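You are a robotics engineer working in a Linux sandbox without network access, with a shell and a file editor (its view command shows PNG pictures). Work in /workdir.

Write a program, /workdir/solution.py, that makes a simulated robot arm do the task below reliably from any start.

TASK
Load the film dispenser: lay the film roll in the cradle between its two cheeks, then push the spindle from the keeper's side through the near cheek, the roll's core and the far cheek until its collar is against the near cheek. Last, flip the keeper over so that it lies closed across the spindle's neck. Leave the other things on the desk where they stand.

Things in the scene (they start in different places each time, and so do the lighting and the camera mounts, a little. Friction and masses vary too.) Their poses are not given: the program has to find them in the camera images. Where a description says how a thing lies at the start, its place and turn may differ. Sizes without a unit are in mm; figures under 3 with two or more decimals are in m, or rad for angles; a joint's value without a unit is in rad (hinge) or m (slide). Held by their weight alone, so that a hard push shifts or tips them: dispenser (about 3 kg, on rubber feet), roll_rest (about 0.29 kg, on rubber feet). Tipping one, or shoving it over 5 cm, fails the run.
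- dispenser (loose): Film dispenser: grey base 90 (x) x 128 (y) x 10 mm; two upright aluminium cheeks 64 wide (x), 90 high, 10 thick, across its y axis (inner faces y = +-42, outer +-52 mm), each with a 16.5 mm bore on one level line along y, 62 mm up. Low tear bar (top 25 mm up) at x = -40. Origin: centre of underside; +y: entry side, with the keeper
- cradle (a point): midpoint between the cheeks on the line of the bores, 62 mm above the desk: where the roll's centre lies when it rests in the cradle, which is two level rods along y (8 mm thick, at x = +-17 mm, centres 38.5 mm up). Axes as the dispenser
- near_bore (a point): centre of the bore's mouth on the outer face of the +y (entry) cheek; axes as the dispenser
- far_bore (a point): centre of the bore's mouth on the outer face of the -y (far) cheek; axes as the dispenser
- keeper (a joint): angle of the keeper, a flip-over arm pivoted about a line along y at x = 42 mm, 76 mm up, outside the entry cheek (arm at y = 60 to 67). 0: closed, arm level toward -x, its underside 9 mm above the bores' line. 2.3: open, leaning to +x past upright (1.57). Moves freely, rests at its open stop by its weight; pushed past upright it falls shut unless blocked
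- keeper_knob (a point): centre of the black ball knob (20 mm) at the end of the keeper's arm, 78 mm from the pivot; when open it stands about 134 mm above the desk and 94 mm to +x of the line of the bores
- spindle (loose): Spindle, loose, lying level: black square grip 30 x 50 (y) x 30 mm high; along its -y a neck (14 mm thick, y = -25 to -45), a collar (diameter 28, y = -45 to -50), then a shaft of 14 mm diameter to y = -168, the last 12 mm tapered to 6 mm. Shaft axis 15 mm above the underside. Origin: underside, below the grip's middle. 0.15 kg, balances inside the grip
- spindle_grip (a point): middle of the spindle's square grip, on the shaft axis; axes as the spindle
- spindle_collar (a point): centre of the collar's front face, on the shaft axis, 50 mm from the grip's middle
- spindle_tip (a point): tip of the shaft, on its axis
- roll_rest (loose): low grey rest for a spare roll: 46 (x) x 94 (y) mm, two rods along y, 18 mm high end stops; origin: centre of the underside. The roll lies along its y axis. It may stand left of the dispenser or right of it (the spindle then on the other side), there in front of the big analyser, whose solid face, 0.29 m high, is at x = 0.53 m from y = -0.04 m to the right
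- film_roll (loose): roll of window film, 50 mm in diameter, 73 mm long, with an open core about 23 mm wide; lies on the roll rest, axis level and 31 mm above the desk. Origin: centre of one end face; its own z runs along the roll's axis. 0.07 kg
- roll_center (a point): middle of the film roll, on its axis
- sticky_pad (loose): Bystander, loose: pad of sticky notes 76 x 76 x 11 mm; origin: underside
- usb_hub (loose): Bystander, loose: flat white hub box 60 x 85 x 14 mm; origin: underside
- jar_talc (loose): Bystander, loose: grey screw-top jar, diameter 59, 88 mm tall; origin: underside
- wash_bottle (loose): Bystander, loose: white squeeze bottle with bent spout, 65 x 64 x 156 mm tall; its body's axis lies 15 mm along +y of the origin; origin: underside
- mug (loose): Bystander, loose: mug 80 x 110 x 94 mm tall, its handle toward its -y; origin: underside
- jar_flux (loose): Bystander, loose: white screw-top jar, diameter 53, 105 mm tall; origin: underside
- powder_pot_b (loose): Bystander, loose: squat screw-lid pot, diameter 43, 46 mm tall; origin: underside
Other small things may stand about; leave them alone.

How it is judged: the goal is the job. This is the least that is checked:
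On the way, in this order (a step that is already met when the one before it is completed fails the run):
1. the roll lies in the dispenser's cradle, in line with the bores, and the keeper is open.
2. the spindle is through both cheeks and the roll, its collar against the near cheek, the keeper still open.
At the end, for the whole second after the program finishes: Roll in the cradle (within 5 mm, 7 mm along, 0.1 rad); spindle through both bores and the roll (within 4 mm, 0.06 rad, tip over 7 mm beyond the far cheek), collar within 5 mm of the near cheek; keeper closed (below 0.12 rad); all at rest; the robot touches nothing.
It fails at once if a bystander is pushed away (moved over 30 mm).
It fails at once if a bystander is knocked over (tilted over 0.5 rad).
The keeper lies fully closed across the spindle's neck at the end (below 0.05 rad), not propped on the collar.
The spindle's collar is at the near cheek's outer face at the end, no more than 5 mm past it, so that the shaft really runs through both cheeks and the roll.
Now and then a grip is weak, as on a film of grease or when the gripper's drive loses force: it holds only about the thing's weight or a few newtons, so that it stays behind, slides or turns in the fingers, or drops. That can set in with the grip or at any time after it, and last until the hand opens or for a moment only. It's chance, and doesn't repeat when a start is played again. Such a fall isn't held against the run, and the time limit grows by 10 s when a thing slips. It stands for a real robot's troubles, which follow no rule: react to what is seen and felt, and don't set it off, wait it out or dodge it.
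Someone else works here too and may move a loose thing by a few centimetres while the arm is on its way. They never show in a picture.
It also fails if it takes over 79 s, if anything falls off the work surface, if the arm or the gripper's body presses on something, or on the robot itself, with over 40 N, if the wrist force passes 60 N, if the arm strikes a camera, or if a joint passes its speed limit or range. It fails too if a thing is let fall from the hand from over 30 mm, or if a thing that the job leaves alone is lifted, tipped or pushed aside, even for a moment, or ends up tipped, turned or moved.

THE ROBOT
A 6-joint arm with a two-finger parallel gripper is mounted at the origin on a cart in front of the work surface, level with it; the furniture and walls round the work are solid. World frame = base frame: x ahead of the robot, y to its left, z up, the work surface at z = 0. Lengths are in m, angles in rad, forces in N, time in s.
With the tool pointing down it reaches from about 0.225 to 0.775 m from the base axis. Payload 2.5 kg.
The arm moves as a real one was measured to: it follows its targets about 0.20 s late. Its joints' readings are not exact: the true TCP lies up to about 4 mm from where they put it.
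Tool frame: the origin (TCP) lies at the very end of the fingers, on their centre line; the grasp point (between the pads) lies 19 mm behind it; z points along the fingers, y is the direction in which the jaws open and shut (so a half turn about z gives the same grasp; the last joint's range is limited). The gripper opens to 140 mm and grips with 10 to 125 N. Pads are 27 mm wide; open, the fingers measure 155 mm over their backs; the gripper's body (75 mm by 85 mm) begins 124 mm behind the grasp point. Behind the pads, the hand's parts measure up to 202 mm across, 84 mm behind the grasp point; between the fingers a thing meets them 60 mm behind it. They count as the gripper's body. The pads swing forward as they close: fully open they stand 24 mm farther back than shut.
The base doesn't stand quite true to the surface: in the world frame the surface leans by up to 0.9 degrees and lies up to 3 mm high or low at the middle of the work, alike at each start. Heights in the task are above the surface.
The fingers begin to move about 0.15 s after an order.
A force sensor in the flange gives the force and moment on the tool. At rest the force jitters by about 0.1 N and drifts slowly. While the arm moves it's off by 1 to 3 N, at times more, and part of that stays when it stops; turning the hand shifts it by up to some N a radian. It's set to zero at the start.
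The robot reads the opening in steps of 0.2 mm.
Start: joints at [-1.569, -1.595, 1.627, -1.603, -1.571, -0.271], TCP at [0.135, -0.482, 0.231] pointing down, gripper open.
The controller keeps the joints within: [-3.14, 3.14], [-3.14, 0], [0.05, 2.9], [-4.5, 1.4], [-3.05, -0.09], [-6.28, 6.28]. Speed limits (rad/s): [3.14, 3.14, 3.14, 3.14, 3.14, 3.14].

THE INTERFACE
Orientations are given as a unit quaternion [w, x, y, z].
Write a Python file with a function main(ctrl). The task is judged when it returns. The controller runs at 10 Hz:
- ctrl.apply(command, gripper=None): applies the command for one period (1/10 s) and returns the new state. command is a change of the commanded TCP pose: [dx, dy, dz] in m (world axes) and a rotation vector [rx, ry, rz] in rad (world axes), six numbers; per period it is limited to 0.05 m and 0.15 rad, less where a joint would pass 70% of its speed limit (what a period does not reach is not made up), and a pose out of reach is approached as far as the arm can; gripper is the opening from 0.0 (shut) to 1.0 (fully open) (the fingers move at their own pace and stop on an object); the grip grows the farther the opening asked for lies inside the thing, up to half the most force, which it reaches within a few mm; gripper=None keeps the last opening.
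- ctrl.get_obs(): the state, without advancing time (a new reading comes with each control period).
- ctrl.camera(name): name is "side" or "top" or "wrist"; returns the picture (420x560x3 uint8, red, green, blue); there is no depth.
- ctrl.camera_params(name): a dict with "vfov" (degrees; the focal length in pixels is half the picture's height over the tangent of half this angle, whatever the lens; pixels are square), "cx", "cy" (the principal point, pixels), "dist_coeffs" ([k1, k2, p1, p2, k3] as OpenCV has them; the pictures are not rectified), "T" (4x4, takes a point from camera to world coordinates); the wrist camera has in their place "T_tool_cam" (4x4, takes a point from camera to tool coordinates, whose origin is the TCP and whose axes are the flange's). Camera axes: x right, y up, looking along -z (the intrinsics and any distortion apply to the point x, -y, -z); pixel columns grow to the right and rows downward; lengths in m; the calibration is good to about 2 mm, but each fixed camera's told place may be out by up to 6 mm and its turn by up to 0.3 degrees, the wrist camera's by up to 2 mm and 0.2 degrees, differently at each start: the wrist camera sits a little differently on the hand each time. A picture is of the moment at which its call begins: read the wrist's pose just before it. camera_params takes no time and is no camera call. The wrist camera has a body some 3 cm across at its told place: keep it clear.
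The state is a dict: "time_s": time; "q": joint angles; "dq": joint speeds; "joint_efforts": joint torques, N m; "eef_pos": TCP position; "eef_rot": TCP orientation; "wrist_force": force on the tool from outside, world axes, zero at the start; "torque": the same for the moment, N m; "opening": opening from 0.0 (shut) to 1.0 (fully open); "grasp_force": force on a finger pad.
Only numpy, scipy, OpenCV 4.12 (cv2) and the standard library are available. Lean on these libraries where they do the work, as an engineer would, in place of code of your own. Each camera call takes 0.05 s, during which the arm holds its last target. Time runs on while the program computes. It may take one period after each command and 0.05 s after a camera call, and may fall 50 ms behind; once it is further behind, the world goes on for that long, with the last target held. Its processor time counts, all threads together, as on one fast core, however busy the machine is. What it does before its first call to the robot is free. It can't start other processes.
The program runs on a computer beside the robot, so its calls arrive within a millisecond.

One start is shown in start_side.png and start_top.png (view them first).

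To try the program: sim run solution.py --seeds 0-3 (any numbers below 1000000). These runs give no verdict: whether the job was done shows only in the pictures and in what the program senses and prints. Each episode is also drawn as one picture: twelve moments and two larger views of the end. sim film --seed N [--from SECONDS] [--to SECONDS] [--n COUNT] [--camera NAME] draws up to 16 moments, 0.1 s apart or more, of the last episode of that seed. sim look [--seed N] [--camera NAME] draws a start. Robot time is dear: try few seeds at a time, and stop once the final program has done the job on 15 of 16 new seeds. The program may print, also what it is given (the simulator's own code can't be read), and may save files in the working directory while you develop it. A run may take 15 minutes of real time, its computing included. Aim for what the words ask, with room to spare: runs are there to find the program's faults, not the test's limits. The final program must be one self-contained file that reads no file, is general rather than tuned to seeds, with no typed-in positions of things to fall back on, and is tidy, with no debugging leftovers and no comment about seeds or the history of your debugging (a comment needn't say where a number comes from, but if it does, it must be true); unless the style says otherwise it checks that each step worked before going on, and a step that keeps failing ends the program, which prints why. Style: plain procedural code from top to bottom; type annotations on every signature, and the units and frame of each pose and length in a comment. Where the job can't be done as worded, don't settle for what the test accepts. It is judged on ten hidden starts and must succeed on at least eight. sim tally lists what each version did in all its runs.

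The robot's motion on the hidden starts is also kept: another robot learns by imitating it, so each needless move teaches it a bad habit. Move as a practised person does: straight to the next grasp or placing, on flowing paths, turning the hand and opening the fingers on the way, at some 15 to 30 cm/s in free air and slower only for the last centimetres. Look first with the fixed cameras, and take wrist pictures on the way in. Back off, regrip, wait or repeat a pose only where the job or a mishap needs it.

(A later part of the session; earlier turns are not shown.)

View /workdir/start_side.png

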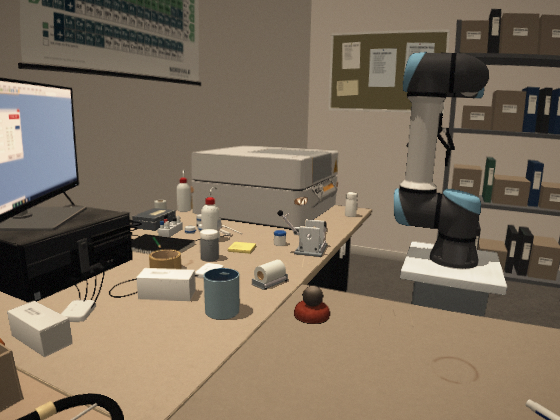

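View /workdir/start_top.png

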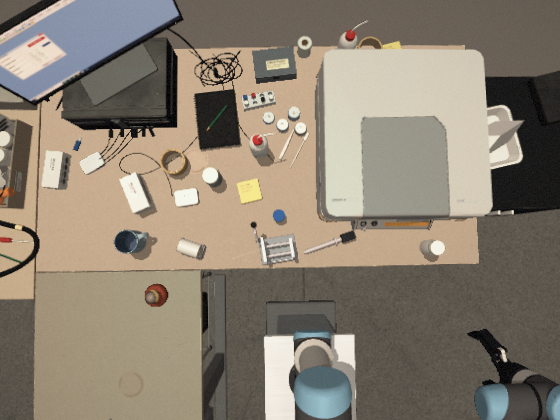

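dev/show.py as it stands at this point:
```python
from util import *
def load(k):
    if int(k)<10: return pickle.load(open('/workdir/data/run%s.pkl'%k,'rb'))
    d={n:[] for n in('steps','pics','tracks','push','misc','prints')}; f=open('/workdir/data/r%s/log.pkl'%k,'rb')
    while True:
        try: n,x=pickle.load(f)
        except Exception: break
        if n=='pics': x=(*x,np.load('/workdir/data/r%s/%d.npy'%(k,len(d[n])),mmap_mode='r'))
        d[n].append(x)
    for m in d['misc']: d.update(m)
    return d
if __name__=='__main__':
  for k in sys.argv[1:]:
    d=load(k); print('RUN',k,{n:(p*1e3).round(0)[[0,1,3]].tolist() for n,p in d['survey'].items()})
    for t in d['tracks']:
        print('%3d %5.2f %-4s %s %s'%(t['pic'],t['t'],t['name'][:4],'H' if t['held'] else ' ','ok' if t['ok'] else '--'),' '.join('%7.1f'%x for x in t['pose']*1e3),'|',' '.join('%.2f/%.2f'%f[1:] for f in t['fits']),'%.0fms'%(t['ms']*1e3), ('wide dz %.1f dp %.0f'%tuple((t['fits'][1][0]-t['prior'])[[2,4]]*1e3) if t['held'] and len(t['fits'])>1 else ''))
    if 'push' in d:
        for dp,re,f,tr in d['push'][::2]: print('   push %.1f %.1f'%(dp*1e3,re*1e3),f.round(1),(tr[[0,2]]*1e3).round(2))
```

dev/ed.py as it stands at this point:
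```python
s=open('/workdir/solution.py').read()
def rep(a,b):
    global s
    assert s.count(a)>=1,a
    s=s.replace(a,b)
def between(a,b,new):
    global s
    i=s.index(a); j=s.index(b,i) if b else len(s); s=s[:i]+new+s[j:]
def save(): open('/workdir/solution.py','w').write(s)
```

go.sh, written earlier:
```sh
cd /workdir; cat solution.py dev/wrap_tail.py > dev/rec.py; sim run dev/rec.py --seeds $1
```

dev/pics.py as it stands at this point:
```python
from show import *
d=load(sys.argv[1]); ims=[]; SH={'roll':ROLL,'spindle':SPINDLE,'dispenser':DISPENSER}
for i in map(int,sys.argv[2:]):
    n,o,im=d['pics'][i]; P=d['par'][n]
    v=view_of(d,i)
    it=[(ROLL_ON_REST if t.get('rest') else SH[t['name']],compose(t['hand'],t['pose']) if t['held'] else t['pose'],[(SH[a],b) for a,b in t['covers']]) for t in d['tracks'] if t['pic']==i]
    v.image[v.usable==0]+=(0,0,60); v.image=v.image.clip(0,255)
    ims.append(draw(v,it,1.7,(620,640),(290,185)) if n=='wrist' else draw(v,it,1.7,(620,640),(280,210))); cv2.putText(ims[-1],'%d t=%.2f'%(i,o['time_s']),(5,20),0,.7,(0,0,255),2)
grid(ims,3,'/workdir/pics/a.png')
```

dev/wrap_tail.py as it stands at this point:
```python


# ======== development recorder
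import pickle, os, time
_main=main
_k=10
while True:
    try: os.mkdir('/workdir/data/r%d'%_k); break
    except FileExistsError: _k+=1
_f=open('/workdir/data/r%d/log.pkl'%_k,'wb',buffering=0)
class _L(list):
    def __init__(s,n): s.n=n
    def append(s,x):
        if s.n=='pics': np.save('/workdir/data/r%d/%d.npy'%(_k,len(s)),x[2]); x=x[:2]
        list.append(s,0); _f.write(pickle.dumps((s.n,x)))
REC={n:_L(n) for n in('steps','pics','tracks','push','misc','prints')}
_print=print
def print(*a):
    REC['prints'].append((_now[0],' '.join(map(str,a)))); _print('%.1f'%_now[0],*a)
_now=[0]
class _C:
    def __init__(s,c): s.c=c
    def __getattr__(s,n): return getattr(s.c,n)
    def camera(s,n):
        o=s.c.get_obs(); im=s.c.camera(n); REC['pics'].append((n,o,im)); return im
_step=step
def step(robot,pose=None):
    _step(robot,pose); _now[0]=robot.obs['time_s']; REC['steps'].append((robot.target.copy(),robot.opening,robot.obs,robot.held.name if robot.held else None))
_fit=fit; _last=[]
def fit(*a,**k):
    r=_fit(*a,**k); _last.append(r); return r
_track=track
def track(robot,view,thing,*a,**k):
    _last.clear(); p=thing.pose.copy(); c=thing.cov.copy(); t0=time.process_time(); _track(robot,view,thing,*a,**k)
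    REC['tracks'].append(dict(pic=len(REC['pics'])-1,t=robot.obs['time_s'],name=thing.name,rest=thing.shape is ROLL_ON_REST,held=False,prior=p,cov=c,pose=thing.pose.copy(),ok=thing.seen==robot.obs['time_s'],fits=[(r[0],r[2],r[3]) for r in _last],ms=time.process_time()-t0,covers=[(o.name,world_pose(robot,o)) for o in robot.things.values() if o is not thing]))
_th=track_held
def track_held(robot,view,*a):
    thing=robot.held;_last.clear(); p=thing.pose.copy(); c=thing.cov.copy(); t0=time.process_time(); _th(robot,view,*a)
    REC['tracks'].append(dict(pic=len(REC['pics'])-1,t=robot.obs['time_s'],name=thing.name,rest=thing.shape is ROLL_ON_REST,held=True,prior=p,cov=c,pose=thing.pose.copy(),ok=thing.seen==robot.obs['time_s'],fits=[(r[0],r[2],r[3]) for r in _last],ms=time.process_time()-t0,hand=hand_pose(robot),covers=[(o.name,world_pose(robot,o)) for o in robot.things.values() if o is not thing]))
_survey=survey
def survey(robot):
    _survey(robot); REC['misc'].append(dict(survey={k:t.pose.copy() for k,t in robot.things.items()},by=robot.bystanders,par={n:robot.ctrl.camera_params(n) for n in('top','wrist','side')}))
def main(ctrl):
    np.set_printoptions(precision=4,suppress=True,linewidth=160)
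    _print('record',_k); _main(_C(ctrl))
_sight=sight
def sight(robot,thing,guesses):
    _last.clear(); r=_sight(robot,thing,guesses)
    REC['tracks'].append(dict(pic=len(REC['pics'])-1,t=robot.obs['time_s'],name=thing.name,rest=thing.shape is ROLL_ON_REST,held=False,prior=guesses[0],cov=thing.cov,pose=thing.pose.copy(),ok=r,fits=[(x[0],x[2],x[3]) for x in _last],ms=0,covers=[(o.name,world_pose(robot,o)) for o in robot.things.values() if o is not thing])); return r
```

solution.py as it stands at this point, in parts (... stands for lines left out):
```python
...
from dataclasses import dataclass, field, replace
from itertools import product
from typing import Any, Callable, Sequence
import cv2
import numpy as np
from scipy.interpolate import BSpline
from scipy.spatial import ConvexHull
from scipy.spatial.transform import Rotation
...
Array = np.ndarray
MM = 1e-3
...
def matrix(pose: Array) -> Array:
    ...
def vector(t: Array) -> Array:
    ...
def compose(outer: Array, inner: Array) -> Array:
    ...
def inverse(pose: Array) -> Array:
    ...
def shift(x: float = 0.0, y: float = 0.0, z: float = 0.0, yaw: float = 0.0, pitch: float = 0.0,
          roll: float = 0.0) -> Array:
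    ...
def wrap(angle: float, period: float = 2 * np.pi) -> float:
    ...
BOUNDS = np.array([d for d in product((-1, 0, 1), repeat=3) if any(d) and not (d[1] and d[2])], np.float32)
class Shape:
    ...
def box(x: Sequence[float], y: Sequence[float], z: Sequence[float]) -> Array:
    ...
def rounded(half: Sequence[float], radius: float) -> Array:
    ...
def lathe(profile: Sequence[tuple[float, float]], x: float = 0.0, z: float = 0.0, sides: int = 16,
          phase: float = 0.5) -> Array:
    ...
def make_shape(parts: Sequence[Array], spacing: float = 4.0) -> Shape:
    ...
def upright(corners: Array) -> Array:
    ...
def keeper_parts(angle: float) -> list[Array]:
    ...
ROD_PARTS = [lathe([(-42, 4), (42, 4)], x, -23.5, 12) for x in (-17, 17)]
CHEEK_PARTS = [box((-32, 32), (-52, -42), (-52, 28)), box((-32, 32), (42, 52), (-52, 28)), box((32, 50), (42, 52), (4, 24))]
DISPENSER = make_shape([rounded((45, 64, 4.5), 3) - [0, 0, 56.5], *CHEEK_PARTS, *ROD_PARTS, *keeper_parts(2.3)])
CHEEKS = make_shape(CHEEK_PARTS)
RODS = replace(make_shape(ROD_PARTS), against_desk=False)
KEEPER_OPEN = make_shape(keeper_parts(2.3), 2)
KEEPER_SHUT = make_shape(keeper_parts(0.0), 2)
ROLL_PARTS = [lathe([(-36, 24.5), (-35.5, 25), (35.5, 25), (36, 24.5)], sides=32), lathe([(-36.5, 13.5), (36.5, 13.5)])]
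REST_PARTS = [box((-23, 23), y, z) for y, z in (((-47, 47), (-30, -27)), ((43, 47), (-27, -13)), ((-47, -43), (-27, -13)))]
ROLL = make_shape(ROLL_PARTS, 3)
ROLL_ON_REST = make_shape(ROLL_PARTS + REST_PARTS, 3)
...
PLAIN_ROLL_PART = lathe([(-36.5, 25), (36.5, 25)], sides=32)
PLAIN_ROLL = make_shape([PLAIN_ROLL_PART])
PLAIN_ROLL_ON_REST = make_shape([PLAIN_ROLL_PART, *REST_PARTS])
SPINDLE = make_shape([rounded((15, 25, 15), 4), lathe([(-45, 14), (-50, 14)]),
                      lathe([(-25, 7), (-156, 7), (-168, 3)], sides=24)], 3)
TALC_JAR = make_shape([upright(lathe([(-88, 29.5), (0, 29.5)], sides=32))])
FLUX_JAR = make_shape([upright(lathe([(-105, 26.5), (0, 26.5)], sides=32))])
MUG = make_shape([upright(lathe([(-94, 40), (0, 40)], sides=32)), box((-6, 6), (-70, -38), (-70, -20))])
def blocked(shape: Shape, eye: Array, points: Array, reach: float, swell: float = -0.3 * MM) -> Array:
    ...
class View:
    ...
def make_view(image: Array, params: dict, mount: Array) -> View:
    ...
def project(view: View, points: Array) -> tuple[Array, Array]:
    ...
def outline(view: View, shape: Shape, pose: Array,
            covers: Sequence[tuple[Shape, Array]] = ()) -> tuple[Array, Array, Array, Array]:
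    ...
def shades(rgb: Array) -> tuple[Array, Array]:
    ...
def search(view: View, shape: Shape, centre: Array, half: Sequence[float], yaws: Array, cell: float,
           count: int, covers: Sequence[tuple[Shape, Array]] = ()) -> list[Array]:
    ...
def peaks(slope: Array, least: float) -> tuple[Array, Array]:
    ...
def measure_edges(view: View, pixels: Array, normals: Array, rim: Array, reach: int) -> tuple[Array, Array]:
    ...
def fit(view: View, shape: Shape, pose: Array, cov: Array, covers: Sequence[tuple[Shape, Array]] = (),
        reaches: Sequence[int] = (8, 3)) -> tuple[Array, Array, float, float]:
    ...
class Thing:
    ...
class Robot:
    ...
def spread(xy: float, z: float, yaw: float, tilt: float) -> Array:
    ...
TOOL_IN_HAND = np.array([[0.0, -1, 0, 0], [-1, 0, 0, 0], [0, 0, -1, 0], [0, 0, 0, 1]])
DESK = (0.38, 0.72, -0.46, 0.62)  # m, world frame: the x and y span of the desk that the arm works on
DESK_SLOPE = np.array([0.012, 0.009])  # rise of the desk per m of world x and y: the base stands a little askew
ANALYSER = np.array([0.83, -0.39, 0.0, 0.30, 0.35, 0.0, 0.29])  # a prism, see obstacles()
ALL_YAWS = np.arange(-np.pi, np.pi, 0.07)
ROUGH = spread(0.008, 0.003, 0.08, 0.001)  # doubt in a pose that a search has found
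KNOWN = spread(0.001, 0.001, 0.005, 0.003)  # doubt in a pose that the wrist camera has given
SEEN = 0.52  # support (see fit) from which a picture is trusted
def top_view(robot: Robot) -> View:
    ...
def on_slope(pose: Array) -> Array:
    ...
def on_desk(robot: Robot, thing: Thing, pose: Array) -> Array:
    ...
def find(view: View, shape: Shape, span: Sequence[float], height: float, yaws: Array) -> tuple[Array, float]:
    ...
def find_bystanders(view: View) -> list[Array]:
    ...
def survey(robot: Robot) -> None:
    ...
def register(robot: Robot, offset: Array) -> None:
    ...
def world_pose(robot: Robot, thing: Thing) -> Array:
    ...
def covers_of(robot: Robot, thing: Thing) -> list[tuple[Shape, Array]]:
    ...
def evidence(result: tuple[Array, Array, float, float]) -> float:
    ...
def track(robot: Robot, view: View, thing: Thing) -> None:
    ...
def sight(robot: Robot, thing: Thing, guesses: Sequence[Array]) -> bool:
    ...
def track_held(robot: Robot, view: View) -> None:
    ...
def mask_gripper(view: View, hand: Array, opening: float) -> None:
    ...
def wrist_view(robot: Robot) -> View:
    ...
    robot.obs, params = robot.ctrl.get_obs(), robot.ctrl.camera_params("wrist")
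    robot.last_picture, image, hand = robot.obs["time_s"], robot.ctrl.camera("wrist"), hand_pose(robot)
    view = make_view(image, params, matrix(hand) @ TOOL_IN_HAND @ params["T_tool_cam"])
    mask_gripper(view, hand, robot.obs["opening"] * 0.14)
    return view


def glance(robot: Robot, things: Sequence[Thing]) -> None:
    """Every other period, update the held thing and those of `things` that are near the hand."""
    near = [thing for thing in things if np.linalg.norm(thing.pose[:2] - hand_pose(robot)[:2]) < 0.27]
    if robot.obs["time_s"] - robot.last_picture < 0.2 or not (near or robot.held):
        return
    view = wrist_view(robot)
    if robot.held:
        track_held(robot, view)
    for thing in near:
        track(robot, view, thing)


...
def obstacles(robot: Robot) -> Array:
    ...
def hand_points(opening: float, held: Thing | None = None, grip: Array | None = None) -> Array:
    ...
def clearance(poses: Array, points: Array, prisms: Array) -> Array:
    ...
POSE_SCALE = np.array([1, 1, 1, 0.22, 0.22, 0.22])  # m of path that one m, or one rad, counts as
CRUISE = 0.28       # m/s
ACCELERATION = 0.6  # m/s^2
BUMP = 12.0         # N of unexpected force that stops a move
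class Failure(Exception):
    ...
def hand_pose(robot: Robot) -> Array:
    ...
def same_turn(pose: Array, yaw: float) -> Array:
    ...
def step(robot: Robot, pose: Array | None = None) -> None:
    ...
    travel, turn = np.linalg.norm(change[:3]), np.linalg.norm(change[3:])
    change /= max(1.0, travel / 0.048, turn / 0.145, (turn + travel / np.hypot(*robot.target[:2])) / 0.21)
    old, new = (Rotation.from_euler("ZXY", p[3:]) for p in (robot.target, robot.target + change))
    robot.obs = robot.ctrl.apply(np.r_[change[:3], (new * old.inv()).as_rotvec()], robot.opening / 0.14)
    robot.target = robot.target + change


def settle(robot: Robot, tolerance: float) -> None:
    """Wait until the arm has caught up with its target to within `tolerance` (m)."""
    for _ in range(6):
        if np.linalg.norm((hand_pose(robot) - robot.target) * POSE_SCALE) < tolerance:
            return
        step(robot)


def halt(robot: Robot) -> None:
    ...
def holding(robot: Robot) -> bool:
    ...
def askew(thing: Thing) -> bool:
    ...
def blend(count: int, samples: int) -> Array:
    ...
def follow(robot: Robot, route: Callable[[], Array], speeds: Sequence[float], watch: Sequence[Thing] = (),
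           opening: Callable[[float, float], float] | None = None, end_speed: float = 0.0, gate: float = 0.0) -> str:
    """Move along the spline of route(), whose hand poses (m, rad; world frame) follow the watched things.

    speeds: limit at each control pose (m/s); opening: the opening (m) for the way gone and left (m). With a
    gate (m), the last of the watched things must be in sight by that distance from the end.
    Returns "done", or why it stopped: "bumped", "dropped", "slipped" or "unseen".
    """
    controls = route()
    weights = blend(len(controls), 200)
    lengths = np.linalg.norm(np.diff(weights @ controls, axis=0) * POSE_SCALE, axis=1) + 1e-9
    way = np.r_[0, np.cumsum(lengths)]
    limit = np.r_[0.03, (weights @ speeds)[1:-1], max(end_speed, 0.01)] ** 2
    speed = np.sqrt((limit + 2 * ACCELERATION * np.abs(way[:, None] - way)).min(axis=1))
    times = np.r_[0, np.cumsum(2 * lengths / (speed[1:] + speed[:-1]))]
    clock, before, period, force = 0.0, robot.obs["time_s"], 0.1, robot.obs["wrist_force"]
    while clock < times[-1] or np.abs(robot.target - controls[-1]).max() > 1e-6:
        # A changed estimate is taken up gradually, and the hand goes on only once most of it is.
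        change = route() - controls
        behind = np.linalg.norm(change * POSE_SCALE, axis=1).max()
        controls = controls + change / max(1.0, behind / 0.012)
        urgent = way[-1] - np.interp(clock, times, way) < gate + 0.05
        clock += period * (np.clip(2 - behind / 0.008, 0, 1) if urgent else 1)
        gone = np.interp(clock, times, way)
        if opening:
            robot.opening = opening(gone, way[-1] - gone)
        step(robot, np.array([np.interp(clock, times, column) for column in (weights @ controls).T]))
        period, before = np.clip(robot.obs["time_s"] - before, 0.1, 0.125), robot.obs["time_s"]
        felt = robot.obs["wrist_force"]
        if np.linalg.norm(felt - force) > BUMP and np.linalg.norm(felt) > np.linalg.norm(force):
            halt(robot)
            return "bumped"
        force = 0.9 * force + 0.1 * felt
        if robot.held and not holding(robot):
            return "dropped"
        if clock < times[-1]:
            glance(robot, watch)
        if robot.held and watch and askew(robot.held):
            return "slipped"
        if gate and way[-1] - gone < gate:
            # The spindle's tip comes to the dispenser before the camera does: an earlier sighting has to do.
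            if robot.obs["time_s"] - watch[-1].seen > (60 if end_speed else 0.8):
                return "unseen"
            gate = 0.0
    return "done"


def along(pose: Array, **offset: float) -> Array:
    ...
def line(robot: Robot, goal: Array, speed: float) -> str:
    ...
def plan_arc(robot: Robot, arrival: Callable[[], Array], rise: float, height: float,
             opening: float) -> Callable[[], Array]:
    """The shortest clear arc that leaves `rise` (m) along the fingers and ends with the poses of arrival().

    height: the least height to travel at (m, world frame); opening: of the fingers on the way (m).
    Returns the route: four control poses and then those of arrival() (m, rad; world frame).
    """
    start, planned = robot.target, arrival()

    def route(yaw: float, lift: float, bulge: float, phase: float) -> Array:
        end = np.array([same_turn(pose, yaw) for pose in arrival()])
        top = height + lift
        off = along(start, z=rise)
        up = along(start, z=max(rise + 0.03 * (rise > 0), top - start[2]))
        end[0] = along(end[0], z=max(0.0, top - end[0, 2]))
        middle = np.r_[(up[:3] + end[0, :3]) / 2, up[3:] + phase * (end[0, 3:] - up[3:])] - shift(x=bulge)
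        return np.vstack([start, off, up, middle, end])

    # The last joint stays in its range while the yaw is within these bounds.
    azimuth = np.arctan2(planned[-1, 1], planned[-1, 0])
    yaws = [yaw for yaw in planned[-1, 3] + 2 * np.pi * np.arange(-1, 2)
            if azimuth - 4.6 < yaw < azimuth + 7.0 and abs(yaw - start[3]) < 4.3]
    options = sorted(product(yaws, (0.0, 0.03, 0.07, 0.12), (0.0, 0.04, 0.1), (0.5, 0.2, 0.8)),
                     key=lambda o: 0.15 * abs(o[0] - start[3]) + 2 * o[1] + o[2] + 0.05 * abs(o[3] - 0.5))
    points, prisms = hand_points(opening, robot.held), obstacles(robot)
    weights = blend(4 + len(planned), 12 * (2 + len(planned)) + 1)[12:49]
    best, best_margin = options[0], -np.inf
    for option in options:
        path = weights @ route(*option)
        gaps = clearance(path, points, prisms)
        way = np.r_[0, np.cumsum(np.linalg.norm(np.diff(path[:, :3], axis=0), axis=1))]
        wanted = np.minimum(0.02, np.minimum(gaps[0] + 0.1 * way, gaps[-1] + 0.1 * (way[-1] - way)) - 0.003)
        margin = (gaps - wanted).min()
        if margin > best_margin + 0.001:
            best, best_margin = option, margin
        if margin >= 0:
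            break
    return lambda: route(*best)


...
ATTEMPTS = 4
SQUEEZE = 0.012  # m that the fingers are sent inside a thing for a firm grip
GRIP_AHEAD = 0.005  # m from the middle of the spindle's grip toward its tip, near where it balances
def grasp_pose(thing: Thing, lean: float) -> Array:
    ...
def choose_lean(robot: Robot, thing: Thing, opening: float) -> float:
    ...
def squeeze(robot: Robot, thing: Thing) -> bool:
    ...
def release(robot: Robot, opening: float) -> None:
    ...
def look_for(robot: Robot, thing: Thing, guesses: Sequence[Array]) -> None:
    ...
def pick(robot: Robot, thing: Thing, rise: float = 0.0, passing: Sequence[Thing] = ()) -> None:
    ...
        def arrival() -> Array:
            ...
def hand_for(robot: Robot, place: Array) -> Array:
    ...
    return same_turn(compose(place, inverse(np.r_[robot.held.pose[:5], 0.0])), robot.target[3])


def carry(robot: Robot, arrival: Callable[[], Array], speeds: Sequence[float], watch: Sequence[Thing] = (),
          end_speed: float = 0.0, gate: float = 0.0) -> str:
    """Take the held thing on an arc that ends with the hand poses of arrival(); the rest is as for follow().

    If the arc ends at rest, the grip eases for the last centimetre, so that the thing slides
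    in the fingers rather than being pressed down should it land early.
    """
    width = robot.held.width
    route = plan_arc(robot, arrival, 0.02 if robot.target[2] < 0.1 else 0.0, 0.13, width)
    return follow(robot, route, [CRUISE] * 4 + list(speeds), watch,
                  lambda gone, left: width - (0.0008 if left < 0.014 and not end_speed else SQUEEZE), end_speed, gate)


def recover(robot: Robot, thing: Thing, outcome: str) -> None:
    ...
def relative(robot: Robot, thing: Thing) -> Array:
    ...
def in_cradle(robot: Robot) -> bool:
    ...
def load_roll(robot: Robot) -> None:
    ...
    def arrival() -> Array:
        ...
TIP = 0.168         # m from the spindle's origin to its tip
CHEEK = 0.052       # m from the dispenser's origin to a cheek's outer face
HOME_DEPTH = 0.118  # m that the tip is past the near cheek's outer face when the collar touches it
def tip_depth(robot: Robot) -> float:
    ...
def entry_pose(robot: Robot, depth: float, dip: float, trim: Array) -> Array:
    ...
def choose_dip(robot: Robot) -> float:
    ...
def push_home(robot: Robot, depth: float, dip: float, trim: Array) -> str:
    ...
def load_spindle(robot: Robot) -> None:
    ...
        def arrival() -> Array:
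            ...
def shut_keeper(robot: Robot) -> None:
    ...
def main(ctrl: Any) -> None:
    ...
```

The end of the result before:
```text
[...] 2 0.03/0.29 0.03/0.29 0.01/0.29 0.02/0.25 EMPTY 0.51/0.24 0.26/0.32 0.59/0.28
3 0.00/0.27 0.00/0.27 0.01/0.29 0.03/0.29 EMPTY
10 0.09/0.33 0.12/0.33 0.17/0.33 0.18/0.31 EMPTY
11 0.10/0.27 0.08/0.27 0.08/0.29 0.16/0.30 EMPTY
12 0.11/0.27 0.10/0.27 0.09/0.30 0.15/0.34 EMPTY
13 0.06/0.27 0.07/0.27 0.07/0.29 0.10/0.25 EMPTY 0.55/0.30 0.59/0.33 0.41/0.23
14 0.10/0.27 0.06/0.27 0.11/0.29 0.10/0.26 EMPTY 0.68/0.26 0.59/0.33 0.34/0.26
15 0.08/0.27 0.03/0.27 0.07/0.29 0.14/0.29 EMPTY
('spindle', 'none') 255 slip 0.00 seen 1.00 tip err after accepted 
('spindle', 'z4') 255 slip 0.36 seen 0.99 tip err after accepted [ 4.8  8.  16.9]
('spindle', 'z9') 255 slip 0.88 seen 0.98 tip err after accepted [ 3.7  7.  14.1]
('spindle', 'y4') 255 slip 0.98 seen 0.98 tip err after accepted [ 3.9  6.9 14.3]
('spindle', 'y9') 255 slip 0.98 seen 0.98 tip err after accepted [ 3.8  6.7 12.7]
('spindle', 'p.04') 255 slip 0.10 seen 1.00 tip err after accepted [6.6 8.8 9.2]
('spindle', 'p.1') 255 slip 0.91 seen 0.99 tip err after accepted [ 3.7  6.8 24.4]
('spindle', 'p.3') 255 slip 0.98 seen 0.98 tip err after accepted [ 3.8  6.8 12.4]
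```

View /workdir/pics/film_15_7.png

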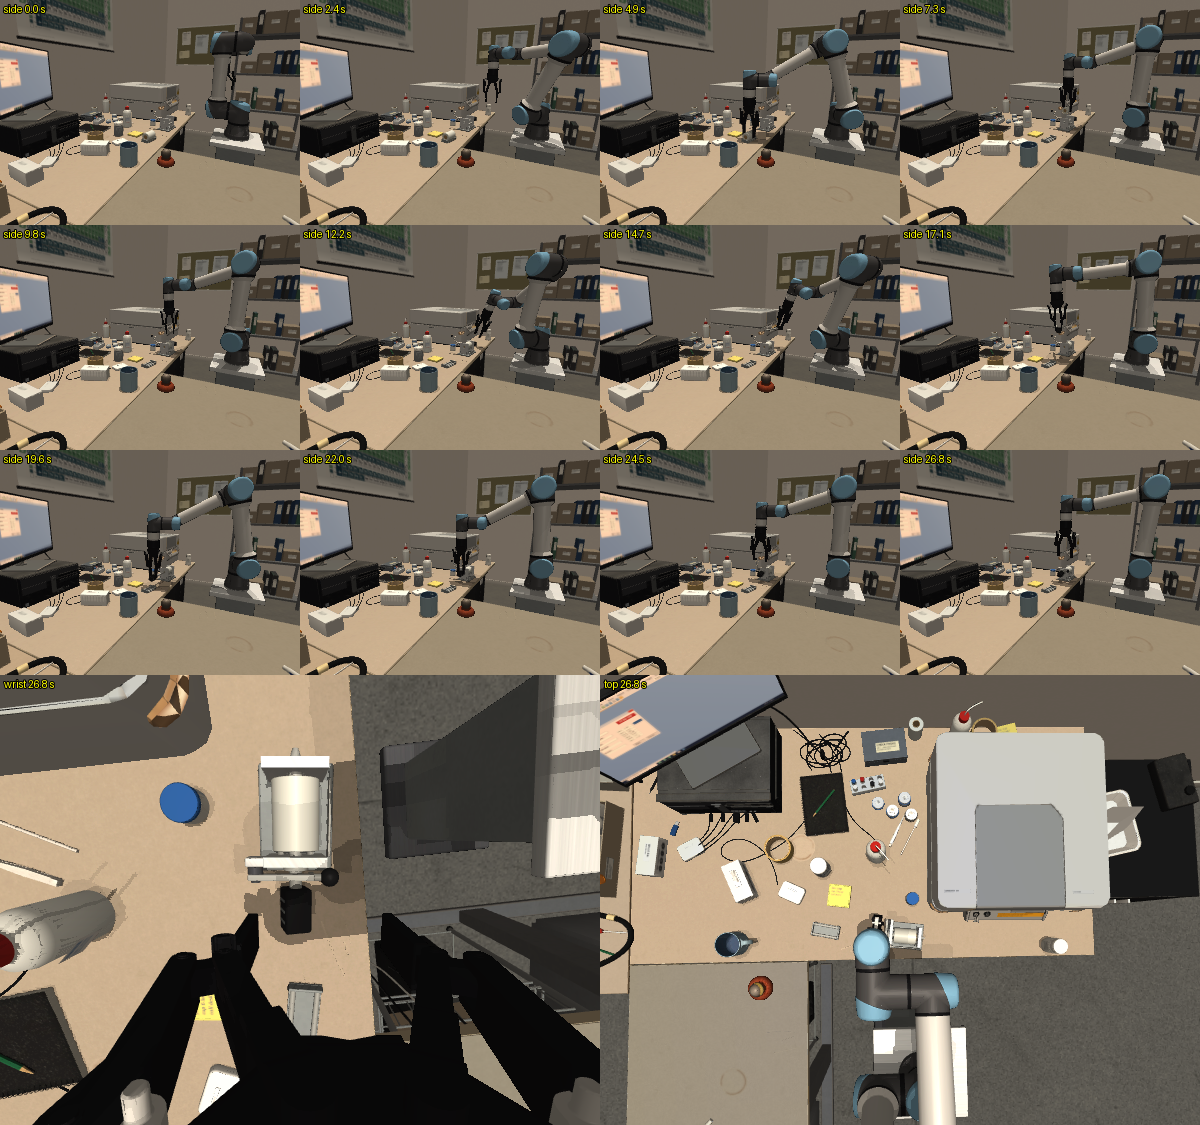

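```bash
cd /workdir; sed -i 's/rods < 0.3/rods < 0.24/' solution.py; cat > dev/t10.py <<'E'
from show import *
KS=[make_shape(keeper_parts(a),2) for a in (-.06,0,.06,.12,.2)]
for k in sys.argv[1:]:
    d=load(k); t=[t for t in d['tracks'] if t['name']=='dispenser'][-1]; v=view_of(d,t['pic'])
    print(k,[round(fit(v,s,t['pose'],spread(.0002,.0002,.001,.001),reaches=(3,))[2],2) for s in KS], t['fits'][0][1:], t['ok'])
E
python3 dev/t10.py 3 10 11 12 13 14 15
cat > dev/plot.py <<'E'
from show import *
rows=[]
for k in sys.argv[1:]:
    d=load(k); P=np.array([same_turn(vector(tool(o)@TOOL_IN_HAND.T),tg[3]) for tg,op,o,h in d['steps']]); T=np.array([s[2]['time_s'] for s in d['steps']])
    im=np.full((400,1900,3),255,'u1'); col=[(0,0,0) if not s[3] else (0,0,255) if s[3]=='roll' else (255,0,0) for s in d['steps']]
    v=np.linalg.norm(np.diff(P[:,:3],axis=0),axis=1)/np.diff(T)
    for i in range(len(P)-1):
        f=lambda p:(int((.6-p[1])*500),int((.75-p[0])*500)); cv2.line(im,f(P[i]),f(P[i+1]),col[i],1,16)
        f=lambda p:(int(560+(.6-p[1])*550),int(330-p[2]*1100)); cv2.line(im,f(P[i]),f(P[i+1]),col[i],1,16)
        if i<len(v)-1:
            cv2.line(im,(int(1180+T[i]*26),int(390-v[i]*700)),(int(1180+T[i+1]*26),int(390-v[i+1]*700)),col[i],1,16)
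            cv2.line(im,(int(1180+T[i]*26),int(85-P[i,3]*22)),(int(1180+T[i+1]*26),int(85-P[i+1,3]*22)),(0,150,0),1,16)
    for s in(.1,.2,.3): cv2.line(im,(1180,int(390-s*700)),(1900,int(390-s*700)),(200,200,200))
    cv2.putText(im,k,(5,20),0,.7,(0,0,0)); rows.append(im)
cv2.imwrite('/workdir/pics/a.png',np.vstack(rows))
E
python3 dev/plot.py 3 11 13 14
```

View /workdir/pics/a.png

```text
3 [0.73, 0.73, 0.68, 0.62, 0.54] (0.6356837047449195, np.float64(1.02411501711275)) True
10 [0.72, 0.72, 0.68, 0.62, 0.57] (0.5647380595759499, np.float64(0.9952099594530575)) True
11 [0.75, 0.75, 0.7, 0.63, 0.55] (0.619852102589327, np.float64(1.0279724969548385)) True
12 [0.59, 0.66, 0.72, 0.73, 0.71] (0.612488674982098, np.float64(0.9646269436160714)) True
13 [0.7, 0.76, 0.76, 0.73, 0.62] (0.6790647805118603, np.float64(0.9648699396689236)) True
14 [0.77, 0.75, 0.69, 0.61, 0.52] (0.5738761350650151, np.float64(1.0239344668022605)) True
15 [0.68, 0.68, 0.62, 0.57, 0.51] (0.672611914688664, np.float64(1.0160863171631123)) True
```

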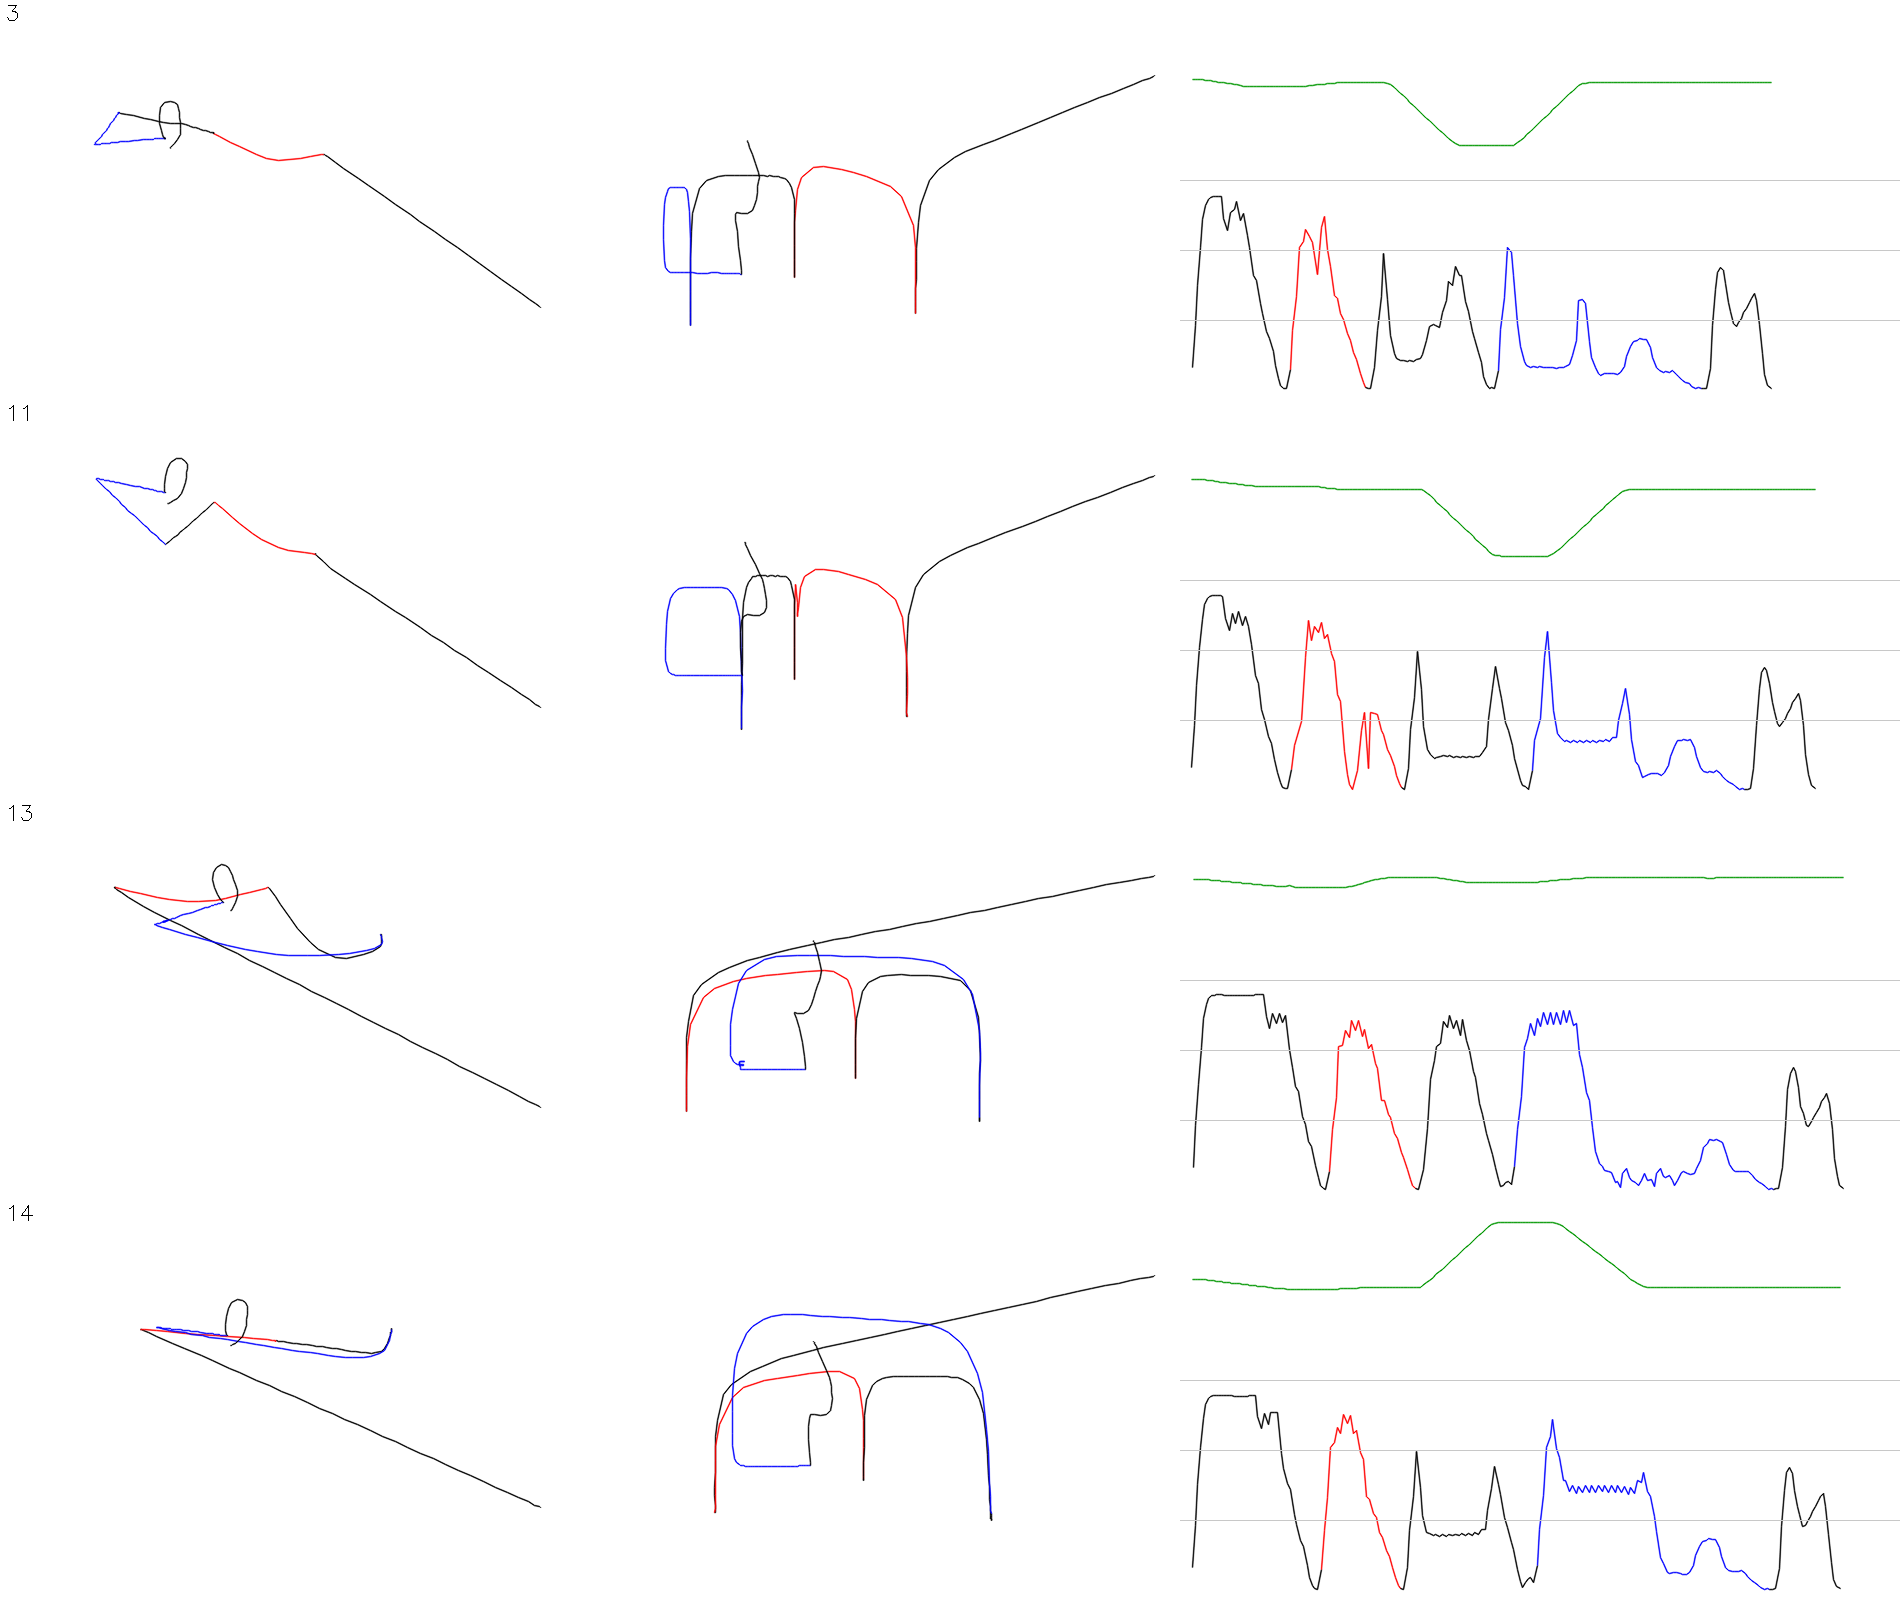

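```bash
cd /workdir/dev; python3 - <<'E'
from ed import *
between("def step(","def settle",'''def step(robot: Robot, pose: Array | None = None) -> float:
    """Spend one period going toward a hand pose (m, rad; world frame); returns the share of the way made.

    The step is kept within the controller's limits, which would otherwise drop part of it.
    """
    change = np.zeros(6) if pose is None else pose - robot.target
    travel, turn = np.linalg.norm(change[:3]), np.linalg.norm(change[3:])
    share = 1 / max(1.0, travel / 0.048, turn / 0.145, (turn + travel / np.hypot(*robot.target[:2])) / 0.21)
    change *= share
    old, new = (Rotation.from_euler("ZXY", p[3:]) for p in (robot.target, robot.target + change))
    robot.obs = robot.ctrl.apply(np.r_[change[:3], (new * old.inv()).as_rotvec()], robot.opening / 0.14)
    robot.target = robot.target + change
    return share


''')
between("        urgent = way[-1]","        period, before =",'''        left = way[-1] - np.interp(clock, times, way)
        advance = period * (np.clip(2 - behind / 0.008, 0, 1) if left < gate + 0.05 else 1)
        if opening:
            robot.opening = opening(way[-1] - left, left)
        goal = np.array([np.interp(clock + advance, times, column) for column in (weights @ controls).T])
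        clock += advance * step(robot, goal)
        left = way[-1] - np.interp(clock, times, way)
''')
rep("if gate and way[-1] - gone < gate:","if left < gate:")
rep("            glance(robot, watch)\n","            glance(robot, watch, 0.2 if left < 0.35 else 0.4)\n")
rep('''def glance(robot: Robot, things: Sequence[Thing]) -> None:
    """Every other period, update''','''def glance(robot: Robot, things: Sequence[Thing], interval: float = 0.2) -> None:
    """At most once an interval (s), update''')
rep("robot.last_picture < 0.2 or","robot.last_picture < interval or")
rep("(0.0008 if left < 0.014 and","(0.0008 if left < 0.02 and")
rep("for the last centimetre,","for the last centimetres,")
rep("def route(yaw: float, lift: float, bulge: float, phase: float) -> Array:","def route(yaw: float, lift: float, bulge: float, phases: tuple[float, float]) -> Array:")
rep('''        middle = np.r_[(up[:3] + end[0, :3]) / 2, up[3:] + phase * (end[0, 3:] - up[3:])] - shift(x=bulge)
''','''        middle = (up + end[0]) / 2 - shift(x=bulge)
        up[3:], middle[3:] = (start[3:] + phase * (end[0, 3:] - start[3:]) for phase in phases)
''')
between("    options = sorted(product(","    best, best_margin",'''    phasings = [(0.15, 0.58), (0.0, 0.5), (0.0, 0.2), (0.15, 0.85)]  # share of the turn made when up, and halfway
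    options = sorted(product(yaws, (0.0, 0.03, 0.07, 0.12), (0.0, 0.04, 0.1), phasings),
                     key=lambda o: 0.15 * abs(o[0] - start[3]) + 2 * o[1] + o[2] + 0.01 * phasings.index(o[3]))
    points, prisms = hand_points(opening, robot.held), obstacles(robot)
    weights = blend(4 + len(planned), 12 * (2 + len(planned)) + 1)[6:55]  # the ends run straight
''')
save()
s=open('wrap_tail.py').read()
s=s.replace("    _step(robot,pose); _now","    global _robot; _robot=robot\n    _r=_step(robot,pose); _now").replace("robot.held.name if robot.held else None))\n","robot.held.name if robot.held else None)); return _r\n")
s=s.replace("_main(_C(ctrl))\n","_main(_C(ctrl))\n    if AUDIT: audit(_robot)\n")
s+='''AUDIT=os.path.exists('/workdir/dev/audit')
def audit(robot):
    D=robot.things['dispenser']; line(robot,same_turn(compose(D.pose,shift(-.01,.15,.07,pitch=-.6)),robot.target[3]),.25); settle(robot,.0003)
    v=wrist_view(robot); F=make_shape([rounded((45, 64, 4.5), 3) - [0, 0, 56.5], *CHEEK_PARTS]); sp=robot.things['spindle']
    p=_fit(v,F,D.pose,spread(.003,.003,.01,.01),[(SPINDLE,sp.pose),(KEEPER_SHUT,D.pose),(ROLL,D.pose)])[0]
    A=np.arange(-.06,.19,.02); q=[_fit(v,make_shape(keeper_parts(a),2),p,spread(.0001,.0001,.0005,.0005),reaches=(3,))[2] for a in A]
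    s=_fit(v,SPINDLE,sp.pose,spread(.002,.002,.02,.02),[(F,p),(KEEPER_SHUT,p),(ROLL,p)])
    print('AUDIT keeper %.2f (%.2f)'%(A[np.argmax(q)],max(q)),'spindle',(compose(inverse(p),s[0])*1e3).round(1),round(s[2],2))
'''
open('wrap_tail.py','w').write(s)
E
touch audit; cd ..; bash dev/go.sh 8,12,21,32,33,36
```

```text
seed 8: ran (22.57 s, 0.23 s of it while the program computed)
  peaks (forces smoothed over 0.04 s; joint_speed as a share of its limit): {'wrist_N': 11.81, 'joint_speed': 0.42}; upsets: ['spindle was moved 16 mm at 8.9 s']
  printed:
    record 16
    7.3 roll [-0.0001  0.      0.0011  0.0002  0.0002  0.0048] 0.15758307385066572
    17.1 spindle done 0.0 [ 0.0001  0.1025 -0.0032 -0.0001 -0.0107  0.0347] 0.11750576234408291
    19.5 keeper done 0.25777692081585984 0.11934840466970018
    19.7 keeper done 0.7602352665334137 0.15655444786710873
    19.7 the dispenser is loaded
    21.2 AUDIT keeper -0.02 (0.64) spindle [ -0.  102.3  -3.    4.2 -13.6  32.3] 0.87
seed 12: ran (29.73 s, 0.43 s of it while the program computed)
  peaks (forces smoothed over 0.04 s; joint_speed as a share of its limit): {'wrist_N': 11.26, 'joint_speed': 0.32}
  printed:
    record 19
    9.0 roll [-0.0002  0.      0.0015  0.0002  0.     -0.0445] 0.07151504713185851
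    24.2 spindle done 0.0 [-0.      0.1031 -0.0035  0.0009 -0.0024 -0.0992] 0.11693903298407532
    26.6 keeper done 0.2533503110016876 0.0942596570090206
    26.9 keeper done 0.7899076745311753 0.12694723919247822
    26.9 the dispenser is loaded
    28.3 AUDIT keeper 0.00 (0.64) spindle [  0.  102.2  -4.2   8.8  -3.2 -72.4] 0.79
seed 21: ran (25.55 s, 0.7 s of it while the program computed)
  peaks (forces smoothed over 0.04 s; joint_speed as a share of its limit): {'wrist_N': 11.26, 'joint_speed': 0.44}
  printed:
    record 17
    8.6 roll [-0.0001 -0.      0.0012  0.0001 -0.     -0.0212] 0.05561632983282206
    20.1 spindle done 0.0 [-0.      0.1026 -0.0028  0.0022 -0.0057  0.0383] 0.1174386948282663
    22.4 keeper done 0.17818296071724846 0.09217666681863407
    22.7 keeper done 0.7982330296850155 0.12714009120063482
    22.7 the dispenser is loaded
    24.1 AUDIT keeper -0.02 (0.67) spindle [ -0.1 102.7  -2.5   4.3  -9.   32.2] 0.86
seed 32: ran (24.25 s, 0.35 s of it while the program computed)
  peaks (forces smoothed over 0.04 s; joint_speed as a share of its limit): {'wrist_N': 11.29, 'joint_speed': 0.42}
  printed:
    record 18
    7.0 roll [-0.0002  0.0001  0.0014 -0.0001  0.     -0.0398] 0.10250687257282497
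    18.8 spindle done 0.0 [ 0.0001  0.1026 -0.0029  0.0015 -0.0053 -0.063 ] 0.11743909724051005
    21.1 keeper done 0.23308284570905108 0.08844030607842768
    21.4 keeper done 0.7811704518260401 0.1395169424005638
    21.4 the dispenser is loaded
    22.8 AUDIT keeper -0.02 (0.62) spindle [ -0.1 102.3  -3.1   1.9  -6.  -50.7] 0.86
seed 33: ran (23.04 s, 0.34 s of it while the program computed)
  peaks (forces smoothed over 0.04 s; joint_speed as a share of its limit): {'wrist_N': 12.56, 'joint_speed': 0.34}; upsets: ['spindle was moved 18 mm at 9.0 s']
  printed:
    record 20
    7.3 roll [-0.0001 -0.      0.0015  0.0004  0.0001  0.0043] 0.17174369366603484
    17.6 spindle done 0.0 [-0.0001  0.1024 -0.003   0.0004 -0.0075  0.0232] 0.11757633792018043
    19.9 keeper done 0.2367774039535588 0.10103693712986304
    20.2 keeper done 0.7897563771751456 0.11259726288391898
    20.2 the dispenser is loaded
    21.6 AUDIT keeper -0.02 (0.67) spindle [ -0.3 102.3  -3.1   7.1  -6.3  19. ] 0.89
seed 36: ran (26.44 s, 0.34 s of it while the program computed)
  peaks (forces smoothed over 0.04 s; joint_speed as a share of its limit): {'wrist_N': 7.89, 'joint_speed': 0.31}
  printed:
    record 21
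    9.2 roll [-0.0001 -0.      0.0012 -0.     -0.     -0.0327] 0.09273970914437575
    21.0 spindle done 0.0 [ 0.0002  0.1027 -0.0029 -0.0009 -0.0102  0.036 ] 0.11724397686983956
    23.3 keeper done 0.3763632877207112 0.11566296328907813
    23.6 keeper done 0.7842670577701321 0.12573950255760452
    23.6 the dispenser is loaded
    25.0 AUDIT keeper -0.02 (0.60) spindle [ -0.2 102.6  -3.3   2.  -11.9  33.1] 0.88
seed 8 drawn, picture: /workdir/pics/film_21_8.png
seed 12 drawn, picture: /workdir/pics/film_21_12.png
seed 21 drawn, picture: /workdir/pics/film_21_21.png
seed 32 drawn, picture: /workdir/pics/film_21_32.png
seed 33 drawn, picture: /workdir/pics/film_21_33.png
seed 36 drawn, picture: /workdir/pics/film_21_36.png
6 run
```

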